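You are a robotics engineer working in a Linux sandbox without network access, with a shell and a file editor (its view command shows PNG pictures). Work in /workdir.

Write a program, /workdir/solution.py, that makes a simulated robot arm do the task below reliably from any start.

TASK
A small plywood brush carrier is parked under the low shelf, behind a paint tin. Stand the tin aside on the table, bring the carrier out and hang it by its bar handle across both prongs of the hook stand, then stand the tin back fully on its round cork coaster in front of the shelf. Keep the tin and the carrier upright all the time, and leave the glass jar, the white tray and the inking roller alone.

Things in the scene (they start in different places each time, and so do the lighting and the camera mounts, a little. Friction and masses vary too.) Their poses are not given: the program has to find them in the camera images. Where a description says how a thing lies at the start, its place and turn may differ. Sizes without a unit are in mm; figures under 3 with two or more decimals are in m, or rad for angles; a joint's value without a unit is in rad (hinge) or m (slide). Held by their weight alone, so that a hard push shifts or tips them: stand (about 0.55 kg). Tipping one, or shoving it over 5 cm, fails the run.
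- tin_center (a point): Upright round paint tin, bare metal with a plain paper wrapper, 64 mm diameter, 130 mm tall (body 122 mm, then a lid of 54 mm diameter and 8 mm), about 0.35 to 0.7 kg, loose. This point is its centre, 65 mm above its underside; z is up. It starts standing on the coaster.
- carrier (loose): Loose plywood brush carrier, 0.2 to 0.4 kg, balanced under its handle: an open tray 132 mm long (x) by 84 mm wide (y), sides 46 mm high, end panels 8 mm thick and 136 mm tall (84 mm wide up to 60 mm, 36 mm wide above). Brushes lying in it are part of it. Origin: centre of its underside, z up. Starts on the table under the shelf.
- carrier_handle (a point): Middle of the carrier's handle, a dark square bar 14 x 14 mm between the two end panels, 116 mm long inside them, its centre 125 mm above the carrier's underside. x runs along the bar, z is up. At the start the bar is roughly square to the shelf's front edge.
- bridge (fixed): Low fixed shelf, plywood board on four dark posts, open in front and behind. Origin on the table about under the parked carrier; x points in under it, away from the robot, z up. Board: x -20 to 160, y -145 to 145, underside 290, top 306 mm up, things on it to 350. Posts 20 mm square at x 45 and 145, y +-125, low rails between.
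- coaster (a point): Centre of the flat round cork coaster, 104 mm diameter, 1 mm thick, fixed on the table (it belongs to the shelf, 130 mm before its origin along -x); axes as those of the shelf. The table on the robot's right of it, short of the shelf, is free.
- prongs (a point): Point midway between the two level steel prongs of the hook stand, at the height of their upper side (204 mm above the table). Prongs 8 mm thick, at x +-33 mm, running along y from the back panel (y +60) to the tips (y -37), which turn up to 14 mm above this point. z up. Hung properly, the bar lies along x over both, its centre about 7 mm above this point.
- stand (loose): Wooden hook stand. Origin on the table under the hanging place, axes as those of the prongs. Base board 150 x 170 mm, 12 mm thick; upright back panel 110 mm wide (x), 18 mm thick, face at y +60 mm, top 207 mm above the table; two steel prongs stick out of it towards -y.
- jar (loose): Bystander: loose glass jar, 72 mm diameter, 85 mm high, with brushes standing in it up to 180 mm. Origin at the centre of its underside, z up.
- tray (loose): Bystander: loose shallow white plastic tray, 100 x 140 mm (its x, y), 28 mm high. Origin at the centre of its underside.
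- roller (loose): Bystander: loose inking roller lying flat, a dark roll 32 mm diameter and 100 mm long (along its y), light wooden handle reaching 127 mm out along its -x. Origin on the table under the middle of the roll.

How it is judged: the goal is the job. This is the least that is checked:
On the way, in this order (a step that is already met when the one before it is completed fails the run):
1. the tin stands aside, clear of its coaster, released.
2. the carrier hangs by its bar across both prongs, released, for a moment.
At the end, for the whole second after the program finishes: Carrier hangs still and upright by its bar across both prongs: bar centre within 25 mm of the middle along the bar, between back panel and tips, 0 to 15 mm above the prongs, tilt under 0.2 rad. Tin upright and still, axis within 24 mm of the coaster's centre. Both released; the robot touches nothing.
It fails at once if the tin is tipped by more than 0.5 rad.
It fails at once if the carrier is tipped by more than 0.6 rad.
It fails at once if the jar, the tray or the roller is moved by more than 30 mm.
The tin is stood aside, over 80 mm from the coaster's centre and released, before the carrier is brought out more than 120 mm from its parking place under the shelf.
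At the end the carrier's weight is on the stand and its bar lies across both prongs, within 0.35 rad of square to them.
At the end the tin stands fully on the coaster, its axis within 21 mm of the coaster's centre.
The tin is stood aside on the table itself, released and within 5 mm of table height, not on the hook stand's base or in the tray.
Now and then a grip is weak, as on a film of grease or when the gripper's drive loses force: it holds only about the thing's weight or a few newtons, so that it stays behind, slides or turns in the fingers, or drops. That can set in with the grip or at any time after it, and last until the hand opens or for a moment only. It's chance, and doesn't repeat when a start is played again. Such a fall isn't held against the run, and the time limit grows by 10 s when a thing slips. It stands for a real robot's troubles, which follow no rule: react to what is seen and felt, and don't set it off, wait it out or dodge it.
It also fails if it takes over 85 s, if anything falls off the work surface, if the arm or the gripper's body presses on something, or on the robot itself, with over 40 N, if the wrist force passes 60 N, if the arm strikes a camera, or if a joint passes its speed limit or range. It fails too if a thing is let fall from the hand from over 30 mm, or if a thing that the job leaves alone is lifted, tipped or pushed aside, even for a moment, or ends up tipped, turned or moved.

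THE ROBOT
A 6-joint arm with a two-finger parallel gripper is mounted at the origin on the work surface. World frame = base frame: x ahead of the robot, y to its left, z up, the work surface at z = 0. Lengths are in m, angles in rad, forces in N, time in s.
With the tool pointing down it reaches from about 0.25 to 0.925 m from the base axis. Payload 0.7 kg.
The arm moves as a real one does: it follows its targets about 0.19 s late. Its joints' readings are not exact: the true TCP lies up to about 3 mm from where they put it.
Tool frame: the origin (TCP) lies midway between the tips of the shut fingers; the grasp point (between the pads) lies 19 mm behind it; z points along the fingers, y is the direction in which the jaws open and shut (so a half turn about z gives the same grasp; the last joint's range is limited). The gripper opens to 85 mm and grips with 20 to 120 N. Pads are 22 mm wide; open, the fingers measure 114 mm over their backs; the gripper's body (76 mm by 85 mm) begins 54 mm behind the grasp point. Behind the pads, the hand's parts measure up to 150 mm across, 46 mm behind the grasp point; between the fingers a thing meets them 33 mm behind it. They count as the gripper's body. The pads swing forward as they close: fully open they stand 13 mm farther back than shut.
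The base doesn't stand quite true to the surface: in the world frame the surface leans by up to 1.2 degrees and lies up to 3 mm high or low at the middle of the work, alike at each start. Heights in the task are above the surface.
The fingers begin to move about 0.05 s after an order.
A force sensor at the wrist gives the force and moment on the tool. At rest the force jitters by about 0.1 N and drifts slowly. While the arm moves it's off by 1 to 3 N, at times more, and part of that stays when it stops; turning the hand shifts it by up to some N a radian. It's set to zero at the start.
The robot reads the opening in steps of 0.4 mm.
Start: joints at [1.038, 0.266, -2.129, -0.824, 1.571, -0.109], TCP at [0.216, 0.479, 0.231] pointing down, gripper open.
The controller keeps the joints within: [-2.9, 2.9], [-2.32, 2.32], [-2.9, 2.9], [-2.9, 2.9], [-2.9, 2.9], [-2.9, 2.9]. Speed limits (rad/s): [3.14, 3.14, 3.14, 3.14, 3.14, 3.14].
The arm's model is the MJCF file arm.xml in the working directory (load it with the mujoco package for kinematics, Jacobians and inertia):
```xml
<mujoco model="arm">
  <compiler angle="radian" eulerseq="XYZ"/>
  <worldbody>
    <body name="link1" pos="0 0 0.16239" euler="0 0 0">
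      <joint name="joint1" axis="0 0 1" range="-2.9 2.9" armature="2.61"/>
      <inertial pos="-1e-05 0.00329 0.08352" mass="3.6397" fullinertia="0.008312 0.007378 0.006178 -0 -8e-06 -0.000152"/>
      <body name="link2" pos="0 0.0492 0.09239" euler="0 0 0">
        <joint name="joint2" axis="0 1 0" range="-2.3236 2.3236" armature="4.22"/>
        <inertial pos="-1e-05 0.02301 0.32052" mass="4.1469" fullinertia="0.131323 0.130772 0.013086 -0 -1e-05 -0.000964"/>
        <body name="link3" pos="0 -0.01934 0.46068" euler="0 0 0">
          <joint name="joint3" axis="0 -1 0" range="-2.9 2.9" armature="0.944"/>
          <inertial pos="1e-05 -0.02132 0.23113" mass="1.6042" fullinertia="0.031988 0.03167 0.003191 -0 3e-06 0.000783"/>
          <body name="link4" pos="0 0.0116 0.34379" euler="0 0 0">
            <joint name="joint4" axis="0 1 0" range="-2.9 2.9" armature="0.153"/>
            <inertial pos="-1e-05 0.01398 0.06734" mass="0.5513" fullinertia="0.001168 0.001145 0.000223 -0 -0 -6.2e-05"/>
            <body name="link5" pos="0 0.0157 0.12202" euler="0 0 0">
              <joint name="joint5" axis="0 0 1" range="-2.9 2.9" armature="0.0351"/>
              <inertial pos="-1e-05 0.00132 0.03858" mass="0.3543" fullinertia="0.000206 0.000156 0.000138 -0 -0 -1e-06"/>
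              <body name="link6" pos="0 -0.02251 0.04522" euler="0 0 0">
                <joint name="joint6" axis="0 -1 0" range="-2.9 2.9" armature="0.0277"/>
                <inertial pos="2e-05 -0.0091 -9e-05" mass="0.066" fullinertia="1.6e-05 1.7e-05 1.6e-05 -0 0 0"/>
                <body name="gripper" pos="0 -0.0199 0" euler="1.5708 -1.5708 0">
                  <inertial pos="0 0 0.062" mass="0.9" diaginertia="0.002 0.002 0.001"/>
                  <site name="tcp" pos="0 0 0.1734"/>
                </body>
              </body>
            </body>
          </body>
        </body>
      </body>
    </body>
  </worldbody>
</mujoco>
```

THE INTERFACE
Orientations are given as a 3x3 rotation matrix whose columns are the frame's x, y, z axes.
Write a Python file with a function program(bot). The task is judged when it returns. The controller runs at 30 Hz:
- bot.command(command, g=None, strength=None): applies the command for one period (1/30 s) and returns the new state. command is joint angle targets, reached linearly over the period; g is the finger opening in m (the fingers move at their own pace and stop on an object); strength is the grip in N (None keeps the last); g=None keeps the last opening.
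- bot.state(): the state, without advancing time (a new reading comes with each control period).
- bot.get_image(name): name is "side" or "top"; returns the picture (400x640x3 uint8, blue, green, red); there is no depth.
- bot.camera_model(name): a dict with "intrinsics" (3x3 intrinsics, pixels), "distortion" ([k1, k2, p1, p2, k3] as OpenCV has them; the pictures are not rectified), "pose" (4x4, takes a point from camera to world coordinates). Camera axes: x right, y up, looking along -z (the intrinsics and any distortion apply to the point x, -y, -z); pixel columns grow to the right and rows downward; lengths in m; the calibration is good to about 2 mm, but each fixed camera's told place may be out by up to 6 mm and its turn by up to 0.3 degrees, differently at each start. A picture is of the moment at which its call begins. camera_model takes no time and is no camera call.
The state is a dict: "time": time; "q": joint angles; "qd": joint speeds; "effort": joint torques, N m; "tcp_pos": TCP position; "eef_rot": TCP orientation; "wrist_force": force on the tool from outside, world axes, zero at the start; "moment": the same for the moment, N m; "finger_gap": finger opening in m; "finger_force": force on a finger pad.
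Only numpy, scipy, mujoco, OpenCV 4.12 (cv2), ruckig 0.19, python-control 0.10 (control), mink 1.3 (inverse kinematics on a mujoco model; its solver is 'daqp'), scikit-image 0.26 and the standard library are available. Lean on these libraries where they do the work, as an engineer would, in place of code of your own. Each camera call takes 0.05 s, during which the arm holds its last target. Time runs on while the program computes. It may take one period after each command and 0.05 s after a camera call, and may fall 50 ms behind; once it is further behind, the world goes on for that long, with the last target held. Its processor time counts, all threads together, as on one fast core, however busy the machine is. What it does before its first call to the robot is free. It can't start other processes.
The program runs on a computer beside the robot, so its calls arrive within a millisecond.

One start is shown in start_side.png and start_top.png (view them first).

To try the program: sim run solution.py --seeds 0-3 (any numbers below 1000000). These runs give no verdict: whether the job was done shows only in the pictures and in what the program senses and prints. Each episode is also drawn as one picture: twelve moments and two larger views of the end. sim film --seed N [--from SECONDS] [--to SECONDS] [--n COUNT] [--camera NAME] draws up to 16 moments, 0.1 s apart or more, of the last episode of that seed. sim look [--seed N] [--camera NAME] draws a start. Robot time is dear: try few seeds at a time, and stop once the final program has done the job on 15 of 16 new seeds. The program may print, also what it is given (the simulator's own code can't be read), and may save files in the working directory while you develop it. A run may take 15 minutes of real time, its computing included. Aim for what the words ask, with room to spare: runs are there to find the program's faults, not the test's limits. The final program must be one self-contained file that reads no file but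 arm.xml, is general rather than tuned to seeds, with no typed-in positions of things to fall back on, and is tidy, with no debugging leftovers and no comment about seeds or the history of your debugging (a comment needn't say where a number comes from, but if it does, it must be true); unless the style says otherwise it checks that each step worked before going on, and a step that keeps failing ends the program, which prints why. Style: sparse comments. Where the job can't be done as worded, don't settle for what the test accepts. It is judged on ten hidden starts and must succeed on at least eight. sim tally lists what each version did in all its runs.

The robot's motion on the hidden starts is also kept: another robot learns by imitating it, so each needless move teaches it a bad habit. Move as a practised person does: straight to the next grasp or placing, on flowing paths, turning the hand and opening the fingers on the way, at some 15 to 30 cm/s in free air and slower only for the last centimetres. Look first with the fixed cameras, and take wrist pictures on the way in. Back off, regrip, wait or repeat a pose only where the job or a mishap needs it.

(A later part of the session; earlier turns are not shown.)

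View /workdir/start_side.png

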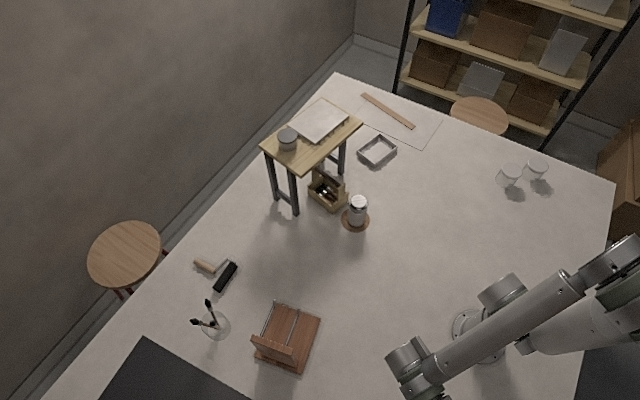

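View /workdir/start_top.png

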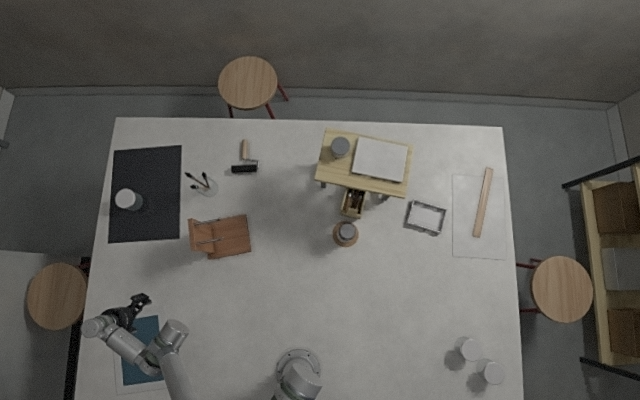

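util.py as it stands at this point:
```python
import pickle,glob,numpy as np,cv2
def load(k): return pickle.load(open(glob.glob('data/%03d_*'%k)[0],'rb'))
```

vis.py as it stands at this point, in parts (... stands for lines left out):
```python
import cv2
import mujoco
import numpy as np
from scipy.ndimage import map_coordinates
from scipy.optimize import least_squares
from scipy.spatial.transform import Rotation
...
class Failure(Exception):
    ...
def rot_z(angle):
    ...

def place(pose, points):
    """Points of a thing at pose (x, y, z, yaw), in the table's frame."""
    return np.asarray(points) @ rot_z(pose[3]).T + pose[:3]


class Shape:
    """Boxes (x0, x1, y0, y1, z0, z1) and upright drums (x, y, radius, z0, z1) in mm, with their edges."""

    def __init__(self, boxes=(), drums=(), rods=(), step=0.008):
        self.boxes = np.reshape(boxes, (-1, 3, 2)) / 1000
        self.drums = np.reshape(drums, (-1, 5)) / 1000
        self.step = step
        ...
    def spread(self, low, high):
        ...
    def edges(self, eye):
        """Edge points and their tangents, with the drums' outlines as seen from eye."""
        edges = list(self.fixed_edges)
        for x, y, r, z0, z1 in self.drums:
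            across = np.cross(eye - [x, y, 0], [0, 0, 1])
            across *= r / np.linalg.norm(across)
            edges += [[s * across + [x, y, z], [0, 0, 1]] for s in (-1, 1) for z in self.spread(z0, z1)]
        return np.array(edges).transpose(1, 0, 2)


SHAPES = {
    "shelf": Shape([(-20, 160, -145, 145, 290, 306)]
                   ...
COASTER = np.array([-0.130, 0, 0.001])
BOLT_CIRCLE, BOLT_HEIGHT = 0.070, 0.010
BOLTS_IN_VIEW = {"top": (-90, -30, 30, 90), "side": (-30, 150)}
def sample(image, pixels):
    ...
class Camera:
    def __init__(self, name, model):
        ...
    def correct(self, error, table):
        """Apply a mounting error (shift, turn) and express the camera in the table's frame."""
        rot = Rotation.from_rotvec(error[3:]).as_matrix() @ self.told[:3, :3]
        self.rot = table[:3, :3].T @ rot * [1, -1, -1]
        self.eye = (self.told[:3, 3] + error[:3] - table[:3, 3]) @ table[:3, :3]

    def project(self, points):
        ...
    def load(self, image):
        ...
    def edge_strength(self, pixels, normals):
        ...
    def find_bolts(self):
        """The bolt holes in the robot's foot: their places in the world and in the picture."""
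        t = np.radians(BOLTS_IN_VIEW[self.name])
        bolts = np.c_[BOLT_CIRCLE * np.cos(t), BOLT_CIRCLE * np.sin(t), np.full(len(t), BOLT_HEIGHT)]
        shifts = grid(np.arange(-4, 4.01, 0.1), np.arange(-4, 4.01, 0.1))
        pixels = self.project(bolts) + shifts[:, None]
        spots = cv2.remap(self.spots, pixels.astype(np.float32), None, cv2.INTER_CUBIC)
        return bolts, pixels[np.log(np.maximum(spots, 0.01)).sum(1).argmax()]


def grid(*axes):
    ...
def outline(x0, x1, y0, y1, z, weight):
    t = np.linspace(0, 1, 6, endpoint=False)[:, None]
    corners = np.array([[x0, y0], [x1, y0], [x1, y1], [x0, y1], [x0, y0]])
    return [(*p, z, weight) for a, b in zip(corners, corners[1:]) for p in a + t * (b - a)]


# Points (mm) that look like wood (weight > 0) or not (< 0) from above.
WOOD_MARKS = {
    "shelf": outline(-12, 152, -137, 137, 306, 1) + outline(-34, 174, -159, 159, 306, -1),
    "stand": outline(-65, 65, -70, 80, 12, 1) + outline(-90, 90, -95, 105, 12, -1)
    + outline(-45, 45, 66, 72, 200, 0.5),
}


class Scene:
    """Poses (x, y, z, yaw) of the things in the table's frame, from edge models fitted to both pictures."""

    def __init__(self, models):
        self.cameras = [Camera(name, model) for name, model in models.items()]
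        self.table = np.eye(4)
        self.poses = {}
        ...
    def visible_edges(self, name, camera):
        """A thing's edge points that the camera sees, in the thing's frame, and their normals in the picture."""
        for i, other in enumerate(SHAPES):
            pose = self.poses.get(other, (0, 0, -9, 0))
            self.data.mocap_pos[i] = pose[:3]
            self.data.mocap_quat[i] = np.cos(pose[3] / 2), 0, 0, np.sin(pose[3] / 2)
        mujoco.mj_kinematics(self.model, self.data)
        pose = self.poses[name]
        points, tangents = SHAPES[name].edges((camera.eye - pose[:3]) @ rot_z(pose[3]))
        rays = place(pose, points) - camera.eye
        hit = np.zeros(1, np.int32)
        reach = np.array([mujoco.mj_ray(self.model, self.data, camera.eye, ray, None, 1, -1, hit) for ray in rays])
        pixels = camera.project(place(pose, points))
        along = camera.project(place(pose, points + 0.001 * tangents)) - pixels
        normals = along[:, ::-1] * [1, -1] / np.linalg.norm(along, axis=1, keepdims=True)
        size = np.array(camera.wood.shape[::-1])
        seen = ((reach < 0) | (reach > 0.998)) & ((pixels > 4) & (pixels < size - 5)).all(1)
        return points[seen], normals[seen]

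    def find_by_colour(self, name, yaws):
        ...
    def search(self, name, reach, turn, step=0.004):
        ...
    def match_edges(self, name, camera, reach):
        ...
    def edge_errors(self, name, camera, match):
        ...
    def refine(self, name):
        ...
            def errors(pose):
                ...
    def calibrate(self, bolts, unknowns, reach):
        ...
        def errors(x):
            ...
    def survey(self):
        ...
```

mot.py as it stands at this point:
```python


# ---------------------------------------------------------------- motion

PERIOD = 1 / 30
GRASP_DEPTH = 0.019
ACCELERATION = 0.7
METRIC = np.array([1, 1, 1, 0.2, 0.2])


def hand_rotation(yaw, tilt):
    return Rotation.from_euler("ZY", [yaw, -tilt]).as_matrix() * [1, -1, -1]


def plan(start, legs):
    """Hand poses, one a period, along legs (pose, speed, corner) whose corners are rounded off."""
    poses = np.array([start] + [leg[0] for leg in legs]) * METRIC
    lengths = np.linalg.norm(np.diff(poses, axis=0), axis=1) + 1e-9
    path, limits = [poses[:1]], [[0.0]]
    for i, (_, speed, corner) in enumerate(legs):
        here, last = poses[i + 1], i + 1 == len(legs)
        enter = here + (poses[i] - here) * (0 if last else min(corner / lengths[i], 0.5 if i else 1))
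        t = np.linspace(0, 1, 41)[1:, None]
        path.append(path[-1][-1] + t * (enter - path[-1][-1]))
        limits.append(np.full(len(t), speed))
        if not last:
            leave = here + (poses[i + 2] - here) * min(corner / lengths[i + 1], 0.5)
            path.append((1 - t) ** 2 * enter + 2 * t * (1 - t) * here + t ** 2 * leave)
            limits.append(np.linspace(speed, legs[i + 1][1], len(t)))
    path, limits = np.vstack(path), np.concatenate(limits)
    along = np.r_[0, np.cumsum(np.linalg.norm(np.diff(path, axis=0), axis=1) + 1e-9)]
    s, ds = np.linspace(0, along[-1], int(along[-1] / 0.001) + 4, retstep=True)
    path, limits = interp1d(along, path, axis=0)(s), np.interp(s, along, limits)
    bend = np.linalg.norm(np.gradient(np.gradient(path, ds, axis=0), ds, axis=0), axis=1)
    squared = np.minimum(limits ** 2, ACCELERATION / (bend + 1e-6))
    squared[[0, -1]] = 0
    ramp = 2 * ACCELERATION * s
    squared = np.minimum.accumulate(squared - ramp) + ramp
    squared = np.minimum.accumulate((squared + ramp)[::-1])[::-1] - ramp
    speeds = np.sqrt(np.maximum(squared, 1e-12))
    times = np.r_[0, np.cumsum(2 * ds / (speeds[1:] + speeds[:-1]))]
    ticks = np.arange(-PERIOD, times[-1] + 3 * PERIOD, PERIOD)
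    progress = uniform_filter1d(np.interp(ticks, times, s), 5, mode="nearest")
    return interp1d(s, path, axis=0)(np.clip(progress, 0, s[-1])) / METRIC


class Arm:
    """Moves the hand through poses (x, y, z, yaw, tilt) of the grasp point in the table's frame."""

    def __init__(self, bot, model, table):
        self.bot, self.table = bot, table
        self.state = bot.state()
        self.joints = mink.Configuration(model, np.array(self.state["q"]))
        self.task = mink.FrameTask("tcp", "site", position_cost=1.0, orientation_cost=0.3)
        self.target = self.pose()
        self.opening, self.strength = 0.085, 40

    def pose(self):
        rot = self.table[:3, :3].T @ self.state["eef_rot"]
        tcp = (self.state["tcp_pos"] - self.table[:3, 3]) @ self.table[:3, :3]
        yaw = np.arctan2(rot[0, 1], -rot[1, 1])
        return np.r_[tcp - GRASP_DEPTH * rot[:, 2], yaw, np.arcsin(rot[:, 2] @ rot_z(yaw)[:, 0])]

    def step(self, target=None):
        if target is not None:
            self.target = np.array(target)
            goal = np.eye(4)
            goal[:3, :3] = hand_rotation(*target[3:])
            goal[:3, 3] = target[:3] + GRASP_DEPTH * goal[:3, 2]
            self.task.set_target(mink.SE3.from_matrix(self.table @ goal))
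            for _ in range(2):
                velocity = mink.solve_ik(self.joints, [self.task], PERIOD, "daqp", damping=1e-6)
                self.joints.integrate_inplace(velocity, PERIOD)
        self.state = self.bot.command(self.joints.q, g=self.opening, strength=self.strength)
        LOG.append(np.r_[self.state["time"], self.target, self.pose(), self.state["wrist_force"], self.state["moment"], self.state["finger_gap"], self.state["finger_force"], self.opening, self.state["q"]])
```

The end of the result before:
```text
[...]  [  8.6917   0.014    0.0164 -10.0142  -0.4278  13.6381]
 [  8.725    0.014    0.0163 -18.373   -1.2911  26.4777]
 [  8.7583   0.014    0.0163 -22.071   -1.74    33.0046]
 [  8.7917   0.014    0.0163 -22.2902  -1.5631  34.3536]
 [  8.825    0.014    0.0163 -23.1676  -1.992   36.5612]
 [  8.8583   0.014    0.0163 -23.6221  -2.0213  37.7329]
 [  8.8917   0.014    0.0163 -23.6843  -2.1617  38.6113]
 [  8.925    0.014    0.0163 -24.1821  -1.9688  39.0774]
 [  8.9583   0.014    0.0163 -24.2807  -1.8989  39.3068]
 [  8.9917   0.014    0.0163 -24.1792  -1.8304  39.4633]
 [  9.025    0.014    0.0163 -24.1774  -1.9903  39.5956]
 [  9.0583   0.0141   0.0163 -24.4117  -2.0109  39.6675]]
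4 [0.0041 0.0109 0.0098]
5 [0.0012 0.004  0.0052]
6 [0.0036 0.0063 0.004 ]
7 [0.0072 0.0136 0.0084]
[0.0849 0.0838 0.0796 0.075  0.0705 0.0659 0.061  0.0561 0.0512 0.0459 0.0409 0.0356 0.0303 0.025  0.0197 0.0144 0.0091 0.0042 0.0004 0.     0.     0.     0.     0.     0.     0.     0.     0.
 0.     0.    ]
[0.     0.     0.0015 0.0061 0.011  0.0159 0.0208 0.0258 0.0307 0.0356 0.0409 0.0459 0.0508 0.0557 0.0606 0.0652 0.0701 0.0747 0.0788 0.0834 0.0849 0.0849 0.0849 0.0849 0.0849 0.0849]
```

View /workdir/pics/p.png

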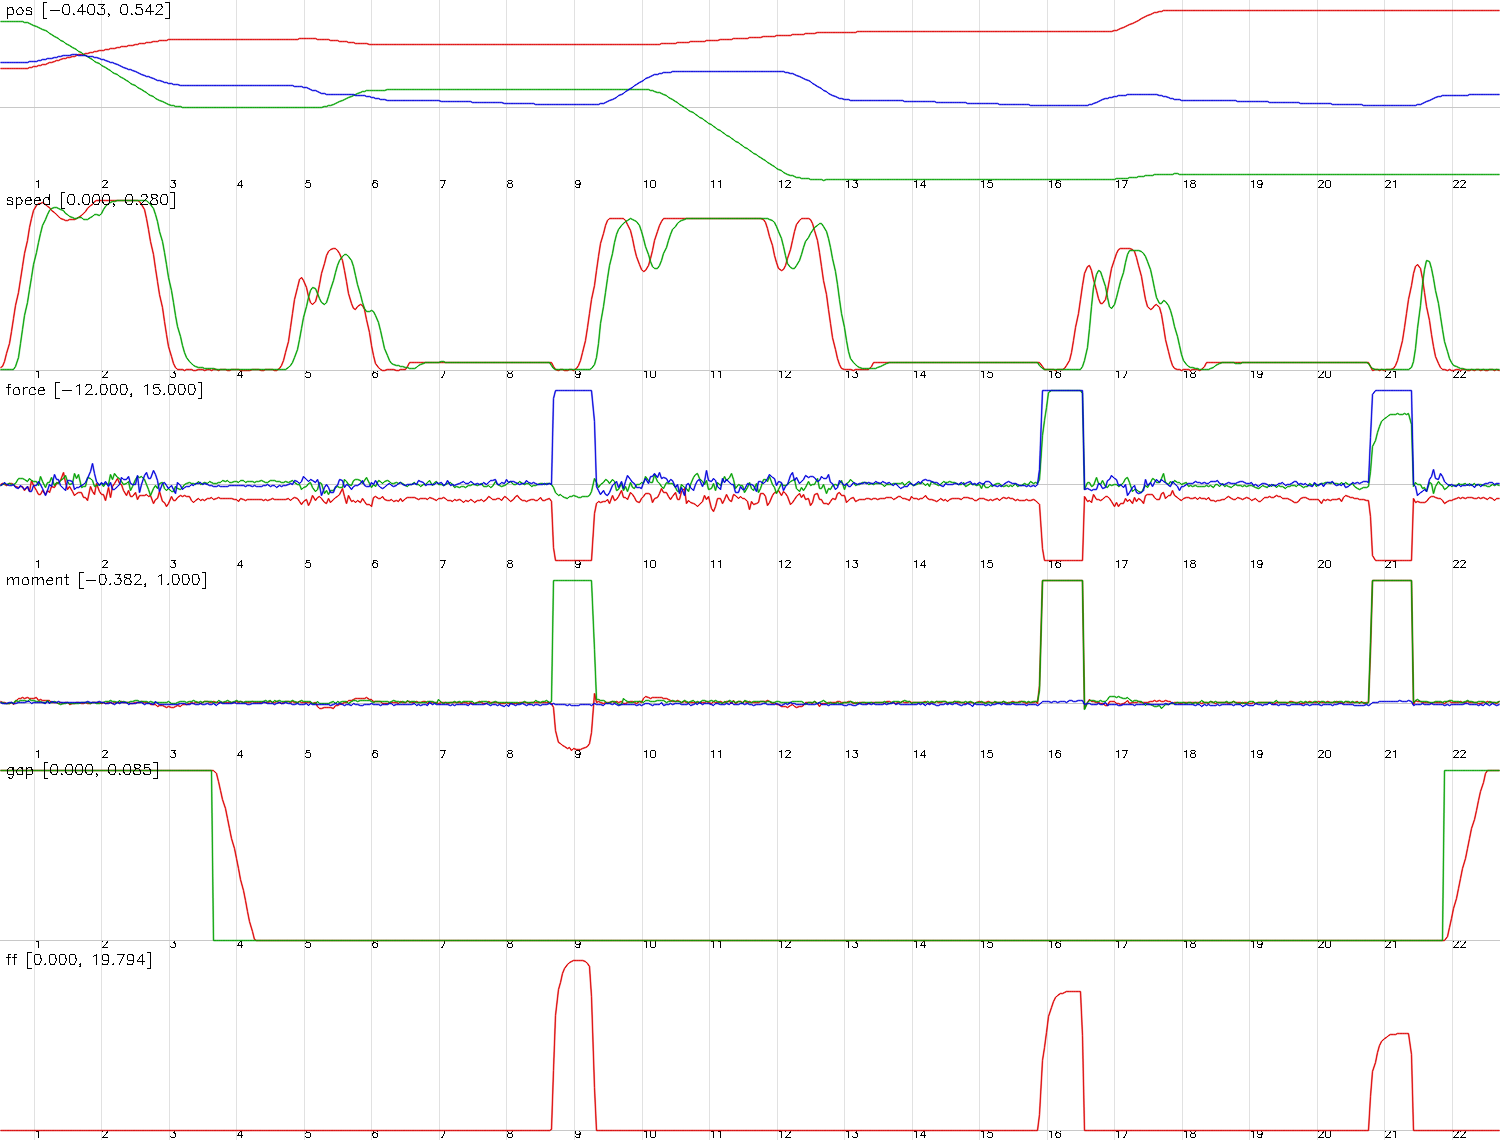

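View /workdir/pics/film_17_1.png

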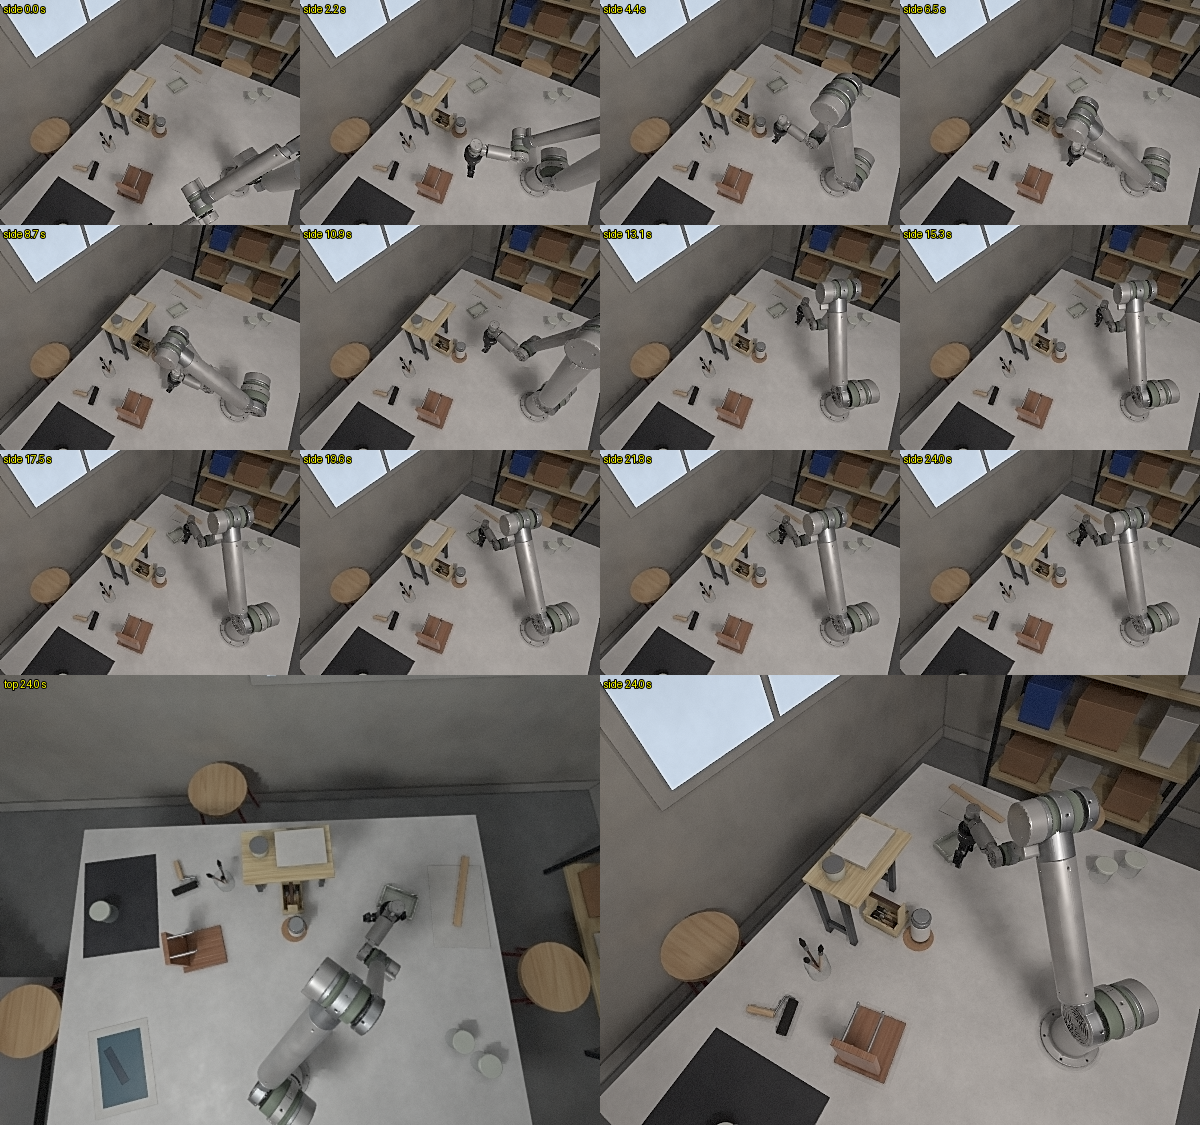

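```bash
cd /workdir; cat > solution.py <<'E'
"""Stand the tin aside, hang the brush carrier on the hook stand, and stand the tin back on its coaster."""
from collections import deque

import cv2
import mink
import mujoco
import numpy as np
from scipy.interpolate import interp1d
from scipy.ndimage import uniform_filter1d
from scipy.optimize import least_squares
from scipy.spatial.transform import Rotation

cv2.setNumThreads(1)


class Failure(Exception):
    """The job can't go on."""


class Mishap(Exception):
    """A step went wrong and may be tried again."""


def rot_z(angle):
    c, s = np.cos(angle), np.sin(angle)
    return np.array([[c, -s, 0], [s, c, 0], [0, 0, 1]])


def place(pose, points):
    """Points of a thing at pose (x, y, z, yaw), in the table's frame."""
    return np.asarray(points) @ rot_z(pose[3]).T + pose[:3]


def relative(pose, points):
    """The inverse of place."""
    return (points - pose[:3]) @ rot_z(pose[3])


def grid(*axes):
    return np.stack(np.meshgrid(*axes, indexing="ij"), -1).reshape(-1, len(axes))


# ---------------------------------------------------------------- models

class Shape:
    """Boxes (x0, x1, y0, y1, z0, z1) and upright drums (x, y, radius, z0, z1) in mm, with their edges."""

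    def __init__(self, boxes=(), drums=(), step=0.008):
        self.boxes = np.reshape(boxes, (-1, 3, 2)) / 1000
        self.drums = np.reshape(drums, (-1, 5)) / 1000
        self.step = step
        edges = []
        for i, box in enumerate(self.boxes):
            others = np.delete(self.boxes, i, axis=0)
            for axis in range(3):
                axes = list(box)
                axes[axis] = self.spread(*box[axis])
                for p in grid(*axes):
                    if not ((p > others[..., 0] - 1e-6) & (p < others[..., 1] + 1e-6)).all(1).any():
                        edges.append([p, np.eye(3)[axis]])
        for x, y, r, _, z in self.drums:
            for t in self.spread(0, 2 * np.pi * r) / r:
                edges.append([[x + r * np.cos(t), y + r * np.sin(t), z], [-np.sin(t), np.cos(t), 0]])
        self.fixed_edges = np.array(edges)

    def spread(self, low, high):
        n = int((high - low) / self.step + 0.2)
        return low + (np.arange(n) + 0.5) * (high - low) / max(n, 1)

    def edges(self, eye):
        """Edge points and their tangents, with the drums' outlines as seen from eye."""
        edges = [self.fixed_edges]
        for x, y, r, z0, z1 in self.drums:
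            across = np.cross(eye - [x, y, 0], [0, 0, 1])
            across *= r / np.linalg.norm(across)
            edges += [[[[x, y, z] + s * across, [0, 0, 1]]] for s in (-1, 1) for z in self.spread(z0, z1)]
        return np.concatenate(edges).transpose(1, 0, 2)


def outline(x0, x1, y0, y1, z, weight):
    t = np.linspace(0, 1, 6, endpoint=False)[:, None]
    corners = np.array([[x0, y0], [x1, y0], [x1, y1], [x0, y1], [x0, y0]])
    return [(*p, z, weight) for a, b in zip(corners, corners[1:]) for p in a + t * (b - a)]


SHAPES = {
    "shelf": Shape([(-20, 160, -145, 145, 290, 306)]
                   + [(x - 10, x + 10, y - 10, y + 10, 0, 290) for x in (45, 145) for y in (-125, 125)],
                   [(-130, 0, 52, 0, 1)], step=0.012),
    "stand": Shape([(-75, 75, -80, 90, 0, 12), (-55, 55, 60, 78, 12, 207)]),
    "carrier": Shape([(-58, 58, -7, 7, 118, 132), (-58, 58, -42, -36, 0, 46), (-58, 58, 36, 42, 0, 46),
                      (-58, 58, -36, 36, 0, 8), (-66, -58, -42, 42, 0, 60), (58, 66, -42, 42, 0, 60),
                      (-66, -58, -18, 18, 60, 136), (58, 66, -18, 18, 60, 136)], step=0.006),
    "tin": Shape(drums=[(0, 0, 32, 0, 5), (0, 0, 32, 5, 122), (0, 0, 27, 122, 130)], step=0.006),
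}
# Points (mm) that look like wood (weight > 0) or don't (weight < 0).
WOOD_MARKS = {
    "shelf": outline(-12, 152, -137, 137, 306, 1) + outline(-34, 174, -159, 159, 306, -1),
    "stand": outline(-65, 65, -70, 80, 12, 1) + outline(-90, 90, -95, 105, 12, -1)
    + outline(-45, 45, 66, 72, 200, 0.5),
}
# Capsules (link, ends, radius) for what the arm hides from the cameras.
ARM_CAPSULES = [
    ("link2", (0, 0.05, 0, 0, 0.05, 0.46), 0.06), ("link3", (0, -0.06, 0, 0, 0.08, 0), 0.065),
    ("link3", (0, -0.04, 0, 0, -0.04, 0.344), 0.05), ("link4", (0, 0.016, 0, 0, 0.016, 0.167), 0.042),
    ("gripper", (0, 0, -0.05, 0, 0, 0.075), 0.045), ("gripper", (0, -0.04, 0.1, 0, 0.04, 0.1), 0.028),
]
COASTER = np.array([-0.130, 0, 0.001])
BOLT_CIRCLE, BOLT_HEIGHT = 0.070, 0.010
BOLTS_IN_VIEW = {"top": (-90, -30, 30, 90), "side": (-30, 150)}


def build_model():
    spec = mujoco.MjSpec.from_file("arm.xml")
    for link, ends, radius in ARM_CAPSULES:
        spec.body(link).add_geom(type=mujoco.mjtGeom.mjGEOM_CAPSULE, fromto=ends, size=[radius, 0, 0])
    for name, shape in SHAPES.items():
        body = spec.worldbody.add_body(name=name, mocap=True)
        for box in shape.boxes:
            body.add_geom(type=mujoco.mjtGeom.mjGEOM_BOX, pos=box.mean(1), size=np.ptp(box, axis=1) / 2)
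        for x, y, r, z0, z1 in shape.drums:
            body.add_geom(type=mujoco.mjtGeom.mjGEOM_CYLINDER, fromto=[x, y, z0, x, y, z1], size=[r, 0, 0])
    return spec.compile()


# ---------------------------------------------------------------- vision

def sample(image, pixels, method=cv2.INTER_LINEAR):
    return cv2.remap(image, pixels.astype(np.float32), None, method)


class Camera:
    def __init__(self, name, model):
        self.name = name
        self.matrix, self.distortion = np.array(model["intrinsics"]), np.array(model["distortion"])
        self.told = np.array(model["pose"])
        self.correct(np.zeros(6), np.eye(4))

    def correct(self, error, table):
        """Apply a mounting error (shift, turn) and express the camera in the table's frame."""
        rot = Rotation.from_rotvec(error[3:]).as_matrix() @ self.told[:3, :3]
        self.rot = table[:3, :3].T @ rot * [1, -1, -1]
        self.eye = (self.told[:3, 3] + error[:3] - table[:3, 3]) @ table[:3, :3]

    def project(self, points):
        p = (points - self.eye) @ self.rot
        x, y = p[..., 0] / p[..., 2], p[..., 1] / p[..., 2]
        k1, k2, p1, p2, k3 = self.distortion
        r2 = x * x + y * y
        radial = 1 + r2 * (k1 + r2 * (k2 + r2 * k3))
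        u = x * radial + 2 * p1 * x * y + p2 * (r2 + 2 * x * x)
        v = y * radial + 2 * p2 * x * y + p1 * (r2 + 2 * y * y)
        return np.stack([u, v], -1) * np.diag(self.matrix)[:2] + self.matrix[:2, 2]

    def load(self, image):
        """Keep what the searches need of a picture, relative to the table's colour."""
        smooth = cv2.GaussianBlur(image.astype(np.float32), (0, 0), 0.7) + 8
        table = np.median(smooth[150:350:4, 200:480:4], axis=(0, 1))
        blue, green, red = (layer / level for layer, level in zip(cv2.split(smooth), table))
        self.grey = (blue + green + red) / 3
        self.wood = np.clip((np.log(red / blue) - 0.06) / 0.1, 0, 1)
        self.gradient = cv2.merge([cv2.Sobel(layer, cv2.CV_32F, *order, scale=0.125)
                                   for order in ((1, 0), (0, 1)) for layer in (self.grey, 3 * (red - blue))])

    def edge_strength(self, pixels, normals):
        """Contrast across the normals, less some of that along them, at pixels of shape (n, points, 2)."""
        grey_x, hue_x, grey_y, hue_y = cv2.split(sample(self.gradient, pixels))
        nx, ny = normals.T.astype(np.float32)
        across = cv2.magnitude(grey_x * nx + grey_y * ny, hue_x * nx + hue_y * ny)
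        along = cv2.magnitude(grey_y * nx - grey_x * ny, hue_y * nx - hue_x * ny)
        return np.maximum(across - 0.7 * along, 0)

    def find_bolts(self):
        """The bolt holes in the robot's foot: their places in the world and in the picture."""
        t = np.radians(BOLTS_IN_VIEW[self.name])
        bolts = np.c_[BOLT_CIRCLE * np.cos(t), BOLT_CIRCLE * np.sin(t), np.full(len(t), BOLT_HEIGHT)]
        offsets = np.arange(-4, 4.01, 0.1)
        pixels = self.project(bolts) + grid(offsets, offsets)[:, None]
        shade = np.log(self.grey)
        darkness = sample(cv2.GaussianBlur(shade, (0, 0), 1.5) - shade, pixels, cv2.INTER_CUBIC)
        return bolts, pixels[np.log(np.maximum(darkness, 0.01)).sum(1).argmax()]


class Scene:
    """Poses (x, y, z, yaw) of the things in the table's frame, from edge models fitted to both pictures."""

    def __init__(self, bot, model):
        self.bot, self.model, self.data = bot, model, mujoco.MjData(model)
        self.cameras = [Camera(name, bot.camera_model(name)) for name in ("top", "side")]
        self.table = np.eye(4)
        self.poses = {}

    def look(self):
        self.data.qpos[:] = self.bot.state()["q"]
        for camera in self.cameras:
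            camera.load(self.bot.get_image(camera.name))

    def visible_edges(self, name, camera):
        """A thing's edge points that the camera sees, in the thing's frame, and their normals in the picture."""
        for i, other in enumerate(SHAPES):
            *position, yaw = self.poses.get(other, (0, 0, -9, 0))
            self.data.mocap_pos[i] = position
            self.data.mocap_quat[i] = np.cos(yaw / 2), 0, 0, np.sin(yaw / 2)
        mujoco.mj_kinematics(self.model, self.data)
        pose = self.poses[name]
        points, tangents = SHAPES[name].edges(relative(pose, camera.eye))
        hit = np.zeros(1, np.int32)
        reach = np.array([mujoco.mj_ray(self.model, self.data, camera.eye, ray, None, 1, -1, hit)
                          for ray in place(pose, points) - camera.eye])
        pixels = camera.project(place(pose, points))
        along = camera.project(place(pose, points + 0.001 * tangents)) - pixels
        normals = along[:, ::-1] * [1, -1] / np.linalg.norm(along, axis=1, keepdims=True)
        inside = ((pixels > 4) & (pixels + 5 < camera.grey.shape[::-1])).all(1)
        seen = inside & ((reach < 0) | (reach > 0.998))
        return points[seen], normals[seen]

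    def find_by_colour(self, name, yaws):
        """Search the whole work area for a wooden thing's outline."""
        cell, margin = 0.008, 32
        xs, ys = np.arange(0.2, 0.95, cell), np.arange(-0.7, 0.7, cell)
        padded = [a[0] + cell * np.arange(-margin, len(a) + margin) for a in (xs, ys)]
        marks = np.array(WOOD_MARKS[name])
        wood = {}
        for z in set(marks[:, 2]):
            points = grid(*padded, [z / 1000]).reshape(len(padded[0]), -1, 3)
            wood[z] = sum(sample(camera.wood, camera.project(points)) for camera in self.cameras)
        scores = np.zeros((len(yaws), len(xs), len(ys)), np.float32)
        for score, yaw in zip(scores, yaws):
            cells = np.rint(marks[:, :3] @ rot_z(yaw).T / 1000 / cell).astype(int) + margin
            for (i, j, _), (z, weight) in zip(cells, marks[:, 2:]):
                score += np.float32(weight) * wood[z][i:i + len(xs), j:j + len(ys)]
        k, i, j = np.unravel_index(scores.argmax(), scores.shape)
        return np.array([xs[i], ys[j], 0, yaws[k]])

    def search(self, name, guess, reach, turn=0.0, step=0.004):
        """How well (0 to 1) a thing's edges match at the best pose near the guess, and that pose."""
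        offsets = np.arange(-reach, reach + 1e-6, step)
        shifts = grid(offsets, offsets, [0], [0])
        found = []
        for yaw in np.linspace(-turn, turn, 1 + 2 * round(turn / 0.08)):
            pose = self.poses[name] = guess + [0, 0, 0, yaw]
            total, count = np.zeros(len(shifts)), 0
            for camera in self.cameras:
                points, normals = self.visible_edges(name, camera)
                if len(points):
                    skip = 1 + len(points) // 150
                    points, normals = place(pose, points[::skip]), normals[::skip]
                    base = camera.project(points)
                    slopes = (camera.project(points + 1e-4 * np.eye(3)[:2, None]) - base) / 1e-4
                    strength = camera.edge_strength(base + np.tensordot(shifts[:, :2], slopes, 1), normals)
                    total += skip * (strength / (strength + 0.06)).sum(1)
                    count += skip * len(points)
            found.append((total.max() / max(count, 40), pose + shifts[total.argmax()]))
        return max(found, key=lambda f: f[0])

    def match_edges(self, name, camera, reach):
        """Model edge points, their normals, the picture's edge within reach (pixels) of each, and weights."""
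        points, normals = self.visible_edges(name, camera)
        if not len(points):
            return points, normals, normals, np.zeros(0)
        pixels = camera.project(place(self.poses[name], points))
        steps = np.arange(-reach, reach + 0.01, 0.25)
        strength = camera.edge_strength(pixels + steps[:, None, None] * normals, normals)
        peaks = np.zeros_like(strength)
        peaks[1:-1] = strength[1:-1] * (strength[1:-1] > strength[:-2]) * (strength[1:-1] >= strength[2:])
        best = (peaks * np.exp(-(steps[:, None] / reach) ** 2)).argmax(0)
        weights = np.sqrt(np.clip(peaks[best, np.arange(len(best))] / 0.06 - 0.2, 0, 1))
        return points, normals, pixels + steps[best, None] * normals, weights

    def edge_errors(self, name, camera, match):
        points, normals, pixels, weights = match
        return weights * ((camera.project(place(self.poses[name], points)) - pixels) * normals).sum(1)

    def refine(self, name):
        for reach in (2.5, 2, 1.5, 1.5):
            matches = [(name, camera, self.match_edges(name, camera, reach)) for camera in self.cameras]
            start = self.poses[name][[0, 1, 3]]

            def errors(pose):
                self.poses[name][[0, 1, 3]] = pose
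                return np.concatenate([self.edge_errors(*match) for match in matches] + [10 * (pose - start)])

            errors(least_squares(errors, start, loss="soft_l1", f_scale=0.5, x_scale=[1, 1, 15], ftol=1e-4).x)

    def find(self, name, guesses, reach, turn=0.0, refine=True):
        """Find a thing near one of the guessed poses; False if it isn't seen there."""
        step = 0.002 if name == "tin" else 0.004
        match, self.poses[name] = max((self.search(name, guess, reach, turn, step) for guess in guesses),
                                      key=lambda f: f[0])
        if refine:
            self.refine(name)
        return match > 0.3

    def calibrate(self, bolts, unknowns, reach):
        """Fit the cameras' mounting errors, the table's height and lean, and the poses together."""
        names = list(self.poses)
        matches = [(n, camera, self.match_edges(n, camera, reach)) for n in names for camera in self.cameras]
        spread = np.array(([0.003] * 3 + [0.002] * 3) * 2 + [0.002, 0.01, 0.01])
        middle = np.array([0.5, 0, 0])

        def errors(x):
            *mounts, (height, roll, pitch) = np.split(x[:15] * spread, [6, 12])
            lean = Rotation.from_rotvec([roll, pitch, 0]).as_matrix()
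            self.table[:3, :3], self.table[:3, 3] = lean, middle - lean @ middle + [0, 0, height]
            for camera, mount in zip(self.cameras, mounts):
                camera.correct(mount, self.table)
            for name, pose in zip(names, x[15:].reshape(-1, 3)):
                self.poses[name][[0, 1, 3]] = pose
            edge = np.concatenate([self.edge_errors(*match) for match in matches])
            bolt = np.concatenate([(camera.project((points - self.table[:3, 3]) @ lean) - pixels).mean(0)
                                   for camera, (points, pixels) in zip(self.cameras, bolts)])
            # The fourth roots soften the pull of wrong matches.
            return np.r_[edge / (1 + 4 * edge ** 2) ** 0.25 / 1.5, bolt / (1 + bolt ** 2) ** 0.25 / 0.3, x[:15]]

        start = np.r_[unknowns, np.ravel([self.poses[name][[0, 1, 3]] for name in names])]
        x = least_squares(errors, start, x_scale="jac", ftol=1e-4, max_nfev=12).x
        errors(x)
        return x[:15]

    def survey(self):
        def require(name, guess, reach, turn=0.0):
            if not self.find(name, [guess], reach, turn):
                raise Failure(f"can't find the {name}")

        self.look()
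        bolts = [camera.find_bolts() for camera in self.cameras]
        require("shelf", self.find_by_colour("shelf", np.arange(-0.9, 0.91, 0.06)), 0.012)
        require("stand", self.find_by_colour("stand", np.arange(-1.2, 1.21, 0.08)), 0.016, 0.16)
        unknowns = np.zeros(15)
        for reach in (3.5, 2.5):
            unknowns = self.calibrate(bolts, unknowns, reach)
        shelf = self.poses["shelf"]
        require("tin", np.r_[place(shelf, COASTER), 0], 0.024)
        require("carrier", shelf, 0.032, 0.24)
        for reach in (2, 1.5, 1.5):
            unknowns = self.calibrate(bolts, unknowns, reach)


# ---------------------------------------------------------------- motion

PERIOD = 1 / 30
GRASP_DEPTH = 0.019
ACCELERATION = 0.7
METRIC = np.array([1, 1, 1, 0.15, 0.15])
FREE, LADEN, NEAR, CREEP = 0.28, 0.20, 0.09, 0.012
OPEN = 0.085
GRIP = 30


def hand_rotation(yaw, tilt):
    return Rotation.from_euler("ZY", [yaw, -tilt]).as_matrix() * [1, -1, -1]


def raised(pose, height):
    return pose + [0, 0, height, 0, 0]


def backed(pose, distance):
    return pose - np.r_[distance * hand_rotation(*pose[3:])[:, 2], 0, 0]


def plan(start, legs):
    """Hand poses, one a period, along legs (end pose, speed, size of the rounded corner at that end)."""
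    poses = np.array([start] + [leg[0] for leg in legs]) * METRIC
    lengths = np.linalg.norm(np.diff(poses, axis=0), axis=1) + 1e-9
    path, limits = [poses[:1]], [[legs[0][1]]]
    t = np.linspace(0, 1, 41)[1:, None]
    for i, (_, speed, corner) in enumerate(legs):
        here, rest = poses[i + 1], path[-1][-1]
        enter = here + (rest - here) * min(corner / (np.linalg.norm(rest - here) + 1e-9), 1)
        path.append(rest + t * (enter - rest))
        limits.append(np.full(len(t), speed))
        if corner:
            leave = here + (poses[i + 2] - here) * min(corner / lengths[i + 1], 0.5)
            path.append((1 - t) ** 2 * enter + 2 * t * (1 - t) * here + t ** 2 * leave)
            limits.append(np.linspace(speed, legs[i + 1][1], len(t)))
    path, limits = np.vstack(path), np.concatenate(limits)
    along = np.r_[0, np.cumsum(np.linalg.norm(np.diff(path, axis=0), axis=1) + 1e-9)]
    s, ds = np.linspace(0, along[-1], int(along[-1] / 0.001) + 4, retstep=True)
    path, limits = interp1d(along, path, axis=0)(s), np.interp(s, along, limits)
    bend = np.linalg.norm(np.gradient(np.gradient(path, ds, axis=0), ds, axis=0), axis=1)
    squared = np.minimum(limits ** 2, ACCELERATION / (bend + 1e-6))
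    squared[[0, -1]] = 0
    ramp = 2 * ACCELERATION * s
    squared = np.minimum.accumulate(squared - ramp) + ramp
    squared = np.minimum.accumulate((squared + ramp)[::-1])[::-1] - ramp
    speeds = np.sqrt(np.maximum(squared, 1e-12))
    times = np.r_[0, np.cumsum(2 * ds / (speeds[1:] + speeds[:-1]))]
    ticks = np.arange(-PERIOD, times[-1] + 3 * PERIOD, PERIOD)
    progress = uniform_filter1d(np.interp(ticks, times, s), 5, mode="nearest")
    return interp1d(s, path, axis=0)(np.clip(progress, 0, s[-1])) / METRIC


class Arm:
    """Moves the hand through poses (x, y, z, yaw, tilt) of the grasp point in the table's frame."""

    def __init__(self, bot, model, table):
        self.bot, self.table = bot, table
        self.state = bot.state()
        self.joints = mink.Configuration(model, np.array(self.state["q"]))
        self.task = mink.FrameTask("tcp", "site", position_cost=1.0, orientation_cost=0.3)
        self.target = self.pose()
        self.opening = OPEN
        self.forces = deque([self.state["wrist_force"]], maxlen=12)

    def pose(self):
        rot = self.table[:3, :3].T @ self.state["eef_rot"]
        tcp = (self.state["tcp_pos"] - self.table[:3, 3]) @ self.table[:3, :3]
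        yaw = np.arctan2(rot[0, 1], -rot[1, 1])
        return np.r_[tcp - GRASP_DEPTH * rot[:, 2], yaw, np.arcsin(rot[:, 2] @ rot_z(yaw)[:, 0])]

    def force(self, count):
        return np.median(np.array(self.forces)[-count:], axis=0)

    def jolt(self):
        return self.forces[-1] - self.force(12)

    def step(self, target=None):
        if target is not None:
            self.target = target
            goal = np.eye(4)
            goal[:3, :3] = hand_rotation(*target[3:])
            goal[:3, 3] = target[:3] + GRASP_DEPTH * goal[:3, 2]
            self.task.set_target(mink.SE3.from_matrix(self.table @ goal))
            for _ in range(2):
                velocity = mink.solve_ik(self.joints, [self.task], PERIOD, "daqp", damping=1e-6)
                self.joints.integrate_inplace(velocity, PERIOD)
        self.state = self.bot.command(self.joints.q, g=self.opening, strength=GRIP)
        self.forces.append(self.state["wrist_force"])

    def move(self, legs, watch=None, opening=None):
        """Follow the legs, setting the fingers half way. Halts if watch names a reason, and returns it."""
        path = plan(self.target, legs)
        for i in range(len(path) + 15):
            if opening is not None and i == len(path) // 2:
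                self.opening = opening
            self.step(path[min(i, len(path) - 1)])
            reason = watch and watch()
            if reason:
                self.step(self.pose())
                return reason
            if i >= len(path) - 1 and np.linalg.norm((self.pose() - self.target)[:3]) < 0.002:
                return None
        return "the arm didn't reach its target"

    def bumped(self):
        return "the hand bumped into something" if np.linalg.norm(self.jolt()) > 12 else None

    def close(self, width):
        """Shut the fingers on a thing of this width; returns the vertical force from before they met it."""
        self.opening = 0.0
        unladen, gaps = self.force(3)[2], deque(maxlen=3)
        for i in range(30):
            self.step()
            gaps.append(self.state["finger_gap"])
            if gaps[-1] > width + 0.010:
                unladen = self.force(3)[2]
            if i > 3 and np.ptp(gaps) < 0.0005:
                break
        if abs(gaps[-1] - width) > 0.005:
            raise Mishap(f"the fingers shut to {1000 * gaps[-1]:.0f} mm, not {1000 * width:.0f} mm")
        return unladen

    def open(self, opening):
        self.opening = opening
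        for _ in range(20):
            self.step()
            if self.state["finger_gap"] > opening - 0.010:
                break


# ---------------------------------------------------------------- the job

ATTEMPTS = 4
TIN_WIDTH, TIN_GRASP, TIN_LIFT, OVER_TIN = 0.064, 0.104, 0.020, 0.205
ASIDE = np.array([-0.150, -0.125, 0])
BAR_WIDTH, BAR_HEIGHT, BAR_OPENING = 0.014, 0.125, 0.050
BAR_TILT = np.radians(33)
HUNG = np.array([0, 0, 0.086])


class Job:
    def __init__(self, bot):
        model = build_model()
        self.scene = Scene(bot, model)
        self.scene.survey()
        self.arm = Arm(bot, model, self.scene.table)
        self.poses = self.scene.poses
        self.shelf, self.stand = self.poses["shelf"], self.poses["stand"]
        self.hung = np.r_[place(self.stand, HUNG), self.stand[3]]
        # The legs that take the hand clear of where it is; they open the next move.
        over_stand = self.arm.target + 0.3 * (self.tin_grasp(self.poses["tin"]) - self.arm.target)
        over_stand[2] = 0.31
        self.way_out = [(over_stand, FREE, 0.2)]

    def tin_grasp(self, position):
        return np.r_[position[:2], position[2] + TIN_GRASP, self.shelf[3], 0]

    @staticmethod
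    def bar_grasp(carrier):
        return backed(np.r_[place(carrier, [0, 0, BAR_HEIGHT]), carrier[3], BAR_TILT], 0.002)

    def go(self, legs, opening=None):
        legs, self.way_out = self.way_out + legs, []
        reason = self.arm.move(legs, self.arm.bumped, opening)
        if reason:
            raise Mishap(reason)

    def release_tin(self):
        self.arm.open(OPEN)
        self.way_out = [(raised(self.arm.target, OVER_TIN - self.arm.target[2]), LADEN, 0.045)]

    def release_bar(self):
        self.arm.open(BAR_OPENING)
        self.way_out = [(backed(self.arm.target, 0.085), LADEN, 0.04)]

    def carry(self, legs, goal, lost):
        """Carry a thing along the legs and lower it until it is felt to rest, at about the goal."""
        arm = self.arm

        def watch():
            offset = (arm.pose() - goal)[:3]
            if np.linalg.norm(offset[:2]) < 0.008 and arm.jolt()[2] > (3 if offset[2] < 0.008 else 5):
                return "rests"
            return lost() or arm.bumped()

        legs = legs + [(raised(goal, 0.005), 0.04, 0), (raised(goal, -0.008), CREEP, 0)]
        reason = arm.move(legs, watch)
        if reason not in ("rests", None):
            raise Mishap(reason)

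    def move_tin(self, spot):
        arm = self.arm
        grasp, goal = self.tin_grasp(self.poses["tin"]), self.tin_grasp(spot)
        self.go([(raised(grasp, OVER_TIN - grasp[2]), FREE, 0.05), (raised(grasp, 0.03), LADEN, 0),
                 (grasp, NEAR, 0)], OPEN)
        unladen = arm.close(TIN_WIDTH)
        lifted = 0

        def lost():
            nonlocal lifted
            lifted += arm.pose()[2] > grasp[2] + 0.002
            if arm.state["finger_gap"] < TIN_WIDTH - 0.006 or (lifted > 4 and unladen - arm.force(5)[2] < 1.3):
                return "the tin slipped"

        self.carry([(raised(grasp, TIN_LIFT), 0.07, 0.012), (raised(goal, TIN_LIFT), 0.16, 0.012)], goal, lost)
        self.release_tin()
        self.poses["tin"] = np.r_[spot, 0]

    def recover_tin(self, spot, tolerance):
        """Let go, look where the tin stands, and tell whether that is the spot."""
        below = np.r_[self.arm.pose()[:2], 0, 0]
        self.release_tin()
        self.go([(self.way_out[0][0] + np.r_[rot_z(self.shelf[3]) @ [-0.04, -0.06, 0.02], 0, 0], LADEN, 0)])
        self.scene.look()
        if not self.scene.find("tin", [below, self.poses["tin"]], 0.06):
            raise Failure("the tin isn't seen standing anywhere near")
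        return np.linalg.norm((self.poses["tin"][:3] - spot)[:2]) < tolerance

    def hang_carrier(self):
        arm = self.arm
        grasp = self.bar_grasp(self.poses["carrier"])
        goal = self.bar_grasp(self.hung + np.r_[rot_z(self.stand[3]) @ [-0.002, 0, 0], 0])
        self.go([(backed(grasp, 0.085), FREE, 0.045), (backed(grasp, 0.025), 0.15, 0), (grasp, NEAR, 0)],
                BAR_OPENING)
        arm.close(BAR_WIDTH)
        lift = backed(grasp, 0.04)
        legs = [(lift, 0.10, 0.015)]
        x, y, _ = relative(self.shelf, lift[:3])
        if x > -0.1 and y < 0.145:
            legs.append((np.r_[place(self.shelf, [-0.135, y, lift[2] + 0.005]), lift[3:]], LADEN, 0.08))
        over = raised(goal, 0.034)
        legs += [(over + np.r_[rot_z(self.stand[3]) @ [0, -0.125, 0], 0, 0], 0.24, 0.06), (over, 0.16, 0.018)]

        def lost():
            if arm.state["finger_gap"] < BAR_WIDTH - 0.005:
                return "the carrier slipped"

        self.carry(legs, goal, lost)
        self.release_bar()
        self.scene.look()
        if not self.carrier_hangs():
            raise Mishap("the carrier isn't seen hanging")

    def carrier_hangs(self):
        seen = self.scene.find("carrier", [self.hung], 0.032, 0.08, refine=False)
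        x, y, _ = relative(self.stand, self.poses["carrier"][:3])
        return seen and abs(x) < 0.023 and -0.033 < y

    def recover_carrier(self):
        """Let go, look where the carrier is, and tell whether it hangs."""
        hand = self.arm.pose()
        self.release_bar()
        self.go([(backed(self.arm.target, 0.13), LADEN, 0)])
        self.scene.look()
        if not self.scene.find("carrier", [np.r_[hand[:2], 0, hand[3]]], 0.08, 0.48):
            raise Failure("the carrier isn't seen standing anywhere near")
        return False

    def attempt(self, title, step, recover):
        for _ in range(ATTEMPTS):
            try:
                return step()
            except Mishap as mishap:
                print(f"{self.arm.state['time']:.1f} s, {title}: {mishap}")
                reason = mishap
            if recover():
                return None
        raise Failure(f"{title} failed {ATTEMPTS} times; last, {reason}")

    def run(self):
        aside, coaster = place(self.shelf, ASIDE), place(self.shelf, COASTER)
        self.attempt("standing the tin aside", lambda: self.move_tin(aside), lambda: self.recover_tin(aside, 0.02))
        self.attempt("hanging the carrier", self.hang_carrier, self.recover_carrier)
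        self.scene.find("tin", [self.poses["tin"]], 0.02)
        self.attempt("standing the tin back", lambda: self.move_tin(coaster), lambda: self.recover_tin(coaster, 0.01))
        self.go([(self.way_out[0][0] + np.r_[rot_z(self.shelf[3]) @ [-0.04, -0.06, 0.02], 0, 0], LADEN, 0)])
        self.scene.look()
        self.scene.find("tin", [self.poses["tin"]], 0.03)
        self.carrier_hangs()


def program(bot):
    try:
        Job(bot).run()
        print("done")
    except (Failure, Mishap) as failure:
        print(f"stopped: {failure}")
E
cat > devtail.py <<'E'

# ---- dev only
import os,pickle
_LOG=[];_LOOKS=[]
_step=Arm.step
def _s(self,target=None):
    _step(self,target);s=self.state
    _LOG.append(np.r_[s["time"],self.target,self.pose(),s["wrist_force"],s["moment"],s["finger_gap"],s["finger_force"],self.opening,s["q"]])
Arm.step=_s
_find=Scene.find;_search=Scene.search
def _se(self,name,*a,**k):
    r=_search(self,name,*a,**k);self._m=getattr(self,'_m',[])+[round(float(r[0]),2)];return r
Scene.search=_se
def _f(self,name,*a,**k):
    self._m=[];r=_find(self,name,*a,**k)
    if _LOG:
        ref=self.poses['stand' if name=='carrier' else 'shelf'];p=self.poses[name]
        print(' find %.1f'%self.bot.state()['time'],name,self._m,np.round(relative(ref,p[:3])*1e3,1),round(p[3]-ref[3],2))
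    return r
Scene.find=_f
_mv=Arm.move
def _m(self,legs,watch=None,opening=None):
    r=_mv(self,legs,watch,opening)
    if r: print(' move %.1f'%self.state['time'],r,'dz %.1f'%(1e3*(self.pose()[2]-legs[-1][0][2])-8))
    return r
Arm.move=_m
_prog=program
class _Bot:
    def __init__(s,b): s.b=b
    def __getattr__(s,n): return getattr(s.b,n)
    def get_image(s,n):
        im=s.b.get_image(n);_LOOKS.append((s.b.state()['time'],n,im,s.b.state()['q']));return im
    def command(s,q,g=None,strength=None):
        return s.b.command(q,g=INJECT(s.b.state(),g),strength=strength)
def INJECT(st,g): return g
def program(bot):
    try:_prog(_Bot(bot))
    finally:
        os.makedirs('runs',exist_ok=True);k=len(os.listdir('runs'))
        f='runs/%03d_%d.pkl'%(k,os.getpid());print(f)
        pickle.dump(dict(log=np.array(_LOG),looks=_LOOKS,models={n:bot.camera_model(n) for n in('top','side')}),open(f,'wb'))
E
cat > off.py <<'E'
from util import *
import solution as S,time
np.set_printoptions(suppress=True,linewidth=200,precision=1)
class B:
    def __init__(s,d):s.d=d
    def camera_model(s,n):return s.d[n][1]
    def get_image(s,n):return s.d[n][0]
    def state(s):return s.d['state']
def survey(k):
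    sc=S.Scene(B(load(k)),S.build_model());sc.survey();return sc
if __name__=='__main__':
  tiles=[]
  for k in range(16):
    t=time.process_time();sc=survey(k);t=time.process_time()-t
    P=sc.poses;sh=P['shelf'];rel=lambda p:np.r_[S.relative(sh,p[:3])[:2]*1e3,np.degrees(p[3]-sh[3])];ab=lambda p:np.r_[p[:2]*1e3,np.degrees(p[3])]
    print(k,'%.2fs'%t,'sh',ab(sh),'st',ab(P['stand']),'car',rel(P['carrier']),'tin',rel(P['tin'])[:2],[round(float(sc.search(n,P[n],0)[0]),2) for n in list(P)])
E
OMP_NUM_THREADS=1 python off.py; cat solution.py devtail.py > dev.py; sim run dev.py --seeds 0
```

```text
0 0.42s sh [ 657.8 -206.2  -16. ] st [561.9 293.4   6.1] car [ 3.3 14.   2.5] tin [-131.3    8.3] [0.57, 0.67, 0.54, 0.5]
1 0.44s sh [658.4 -37.2   2.9] st [465.2 312.8  11.4] car [-3.6 -1.6 -0.7] tin [-131.3   -8.9] [0.6, 0.64, 0.54, 0.48]
2 0.39s sh [ 646.3 -191.4  -13. ] st [484.1 349.1  15.1] car [ 0.4  7.9 -4. ] tin [-135.4    3.6] [0.58, 0.64, 0.53, 0.52]
3 0.55s sh [ 631.7 -213.5   -2.1] st [498.4 263.   21.3] car [-6.9 -0.4 -2.8] tin [-129.4   -5.5] [0.58, 0.57, 0.5, 0.49]
4 0.51s sh [ 671.1 -182.8  -13.3] st [503.6 280.8  10.1] car [ 1.4 -3.7 -3.8] tin [-127.8    0.9] [0.56, 0.57, 0.57, 0.42]
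5 0.42s sh [ 629.7 -129.9   -7.9] st [450.7 293.   19.8] car [-7.8 -2.8 -4.1] tin [-140.1   10.1] [0.57, 0.67, 0.56, 0.48]
6 0.35s sh [ 641.6 -168.7   -1.8] st [405.6 384.2  18.4] car [ 7.6  4.8 -1.6] tin [-130.7   -8.3] [0.6, 0.66, 0.53, 0.49]
7 0.50s sh [ 677.4 -129.   -14.3] st [392.7 324.4  13.6] car [-4.  12.   3.7] tin [-129.7   -0. ] [0.64, 0.52, 0.53, 0.45]
8 0.43s sh [627.1 -55.4   7.1] st [394.8 313.   10.9] car [ 6.2 -2.7 -1.2] tin [-139.1   -0.3] [0.56, 0.53, 0.58, 0.43]
9 0.39s sh [ 632.8 -233.3   -9.1] st [414.1 336.1  18.7] car [ 2.5 13.6  3.5] tin [-138.7   -0.7] [0.53, 0.64, 0.53, 0.47]
10 0.46s sh [ 649.7 -231.8  -19.8] st [455.9 300.7  21.6] car [-1.5 -9.   3.2] tin [-135.8    9. ] [0.54, 0.54, 0.57, 0.41]
11 0.47s sh [ 612.4 -190.8  -15.4] st [460.  316.1  18.5] car [-5.6 13.3 -3.2] tin [-126.8    2.2] [0.54, 0.57, 0.55, 0.42]
12 0.42s sh [ 659.4 -144.6  -10.1] st [395.4 278.2  11.9] car [-2.9 -7.2 -3.7] tin [-127.7    7.1] [0.61, 0.59, 0.63, 0.47]
13 0.46s sh [616.9 -71.5  -9.7] st [386.6 338.4  10.7] car [-7.5 14.1 -3.8] tin [-126.8    9.1] [0.59, 0.63, 0.48, 0.43]
14 0.34s sh [ 626.4 -128.1    7.2] st [453.3 276.2  13.1] car [3.2 2.1 1.1] tin [-132.8    1.7] [0.63, 0.58, 0.57, 0.43]
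15 0.39s sh [ 620.4 -132.7  -20. ] st [428.7 314.7  20.5] car [  0.5 -10.3  -1.8] tin [-134.2    9.6] [0.61, 0.57, 0.58, 0.43]
seed 0: ran (23.73 s, 0.43 s of it while the program computed)
  peaks (forces smoothed over 0.04 s; joint_speed as a share of its limit): {'wrist_N': 7.42, 'joint_speed': 0.43}
  printed:
     move 6.9 rests dz 1.9
     move 14.1 rests dz 1.9
     find 14.5 carrier [0.47] [-0.4 -4.  86. ] 0.0
     find 14.5 tin [0.46] [-149.2 -125.1    0. ] 0.28
     move 20.7 rests dz 0.4
     find 22.4 tin [0.53] [-126.7   -3.     1. ] 0.28
     find 22.4 carrier [0.44] [ 0.  0. 86.] 0.0
    done
    runs/000_3542.pkl
seed 0 drawn, picture: /workdir/pics/film_18_0.png
1 run
```

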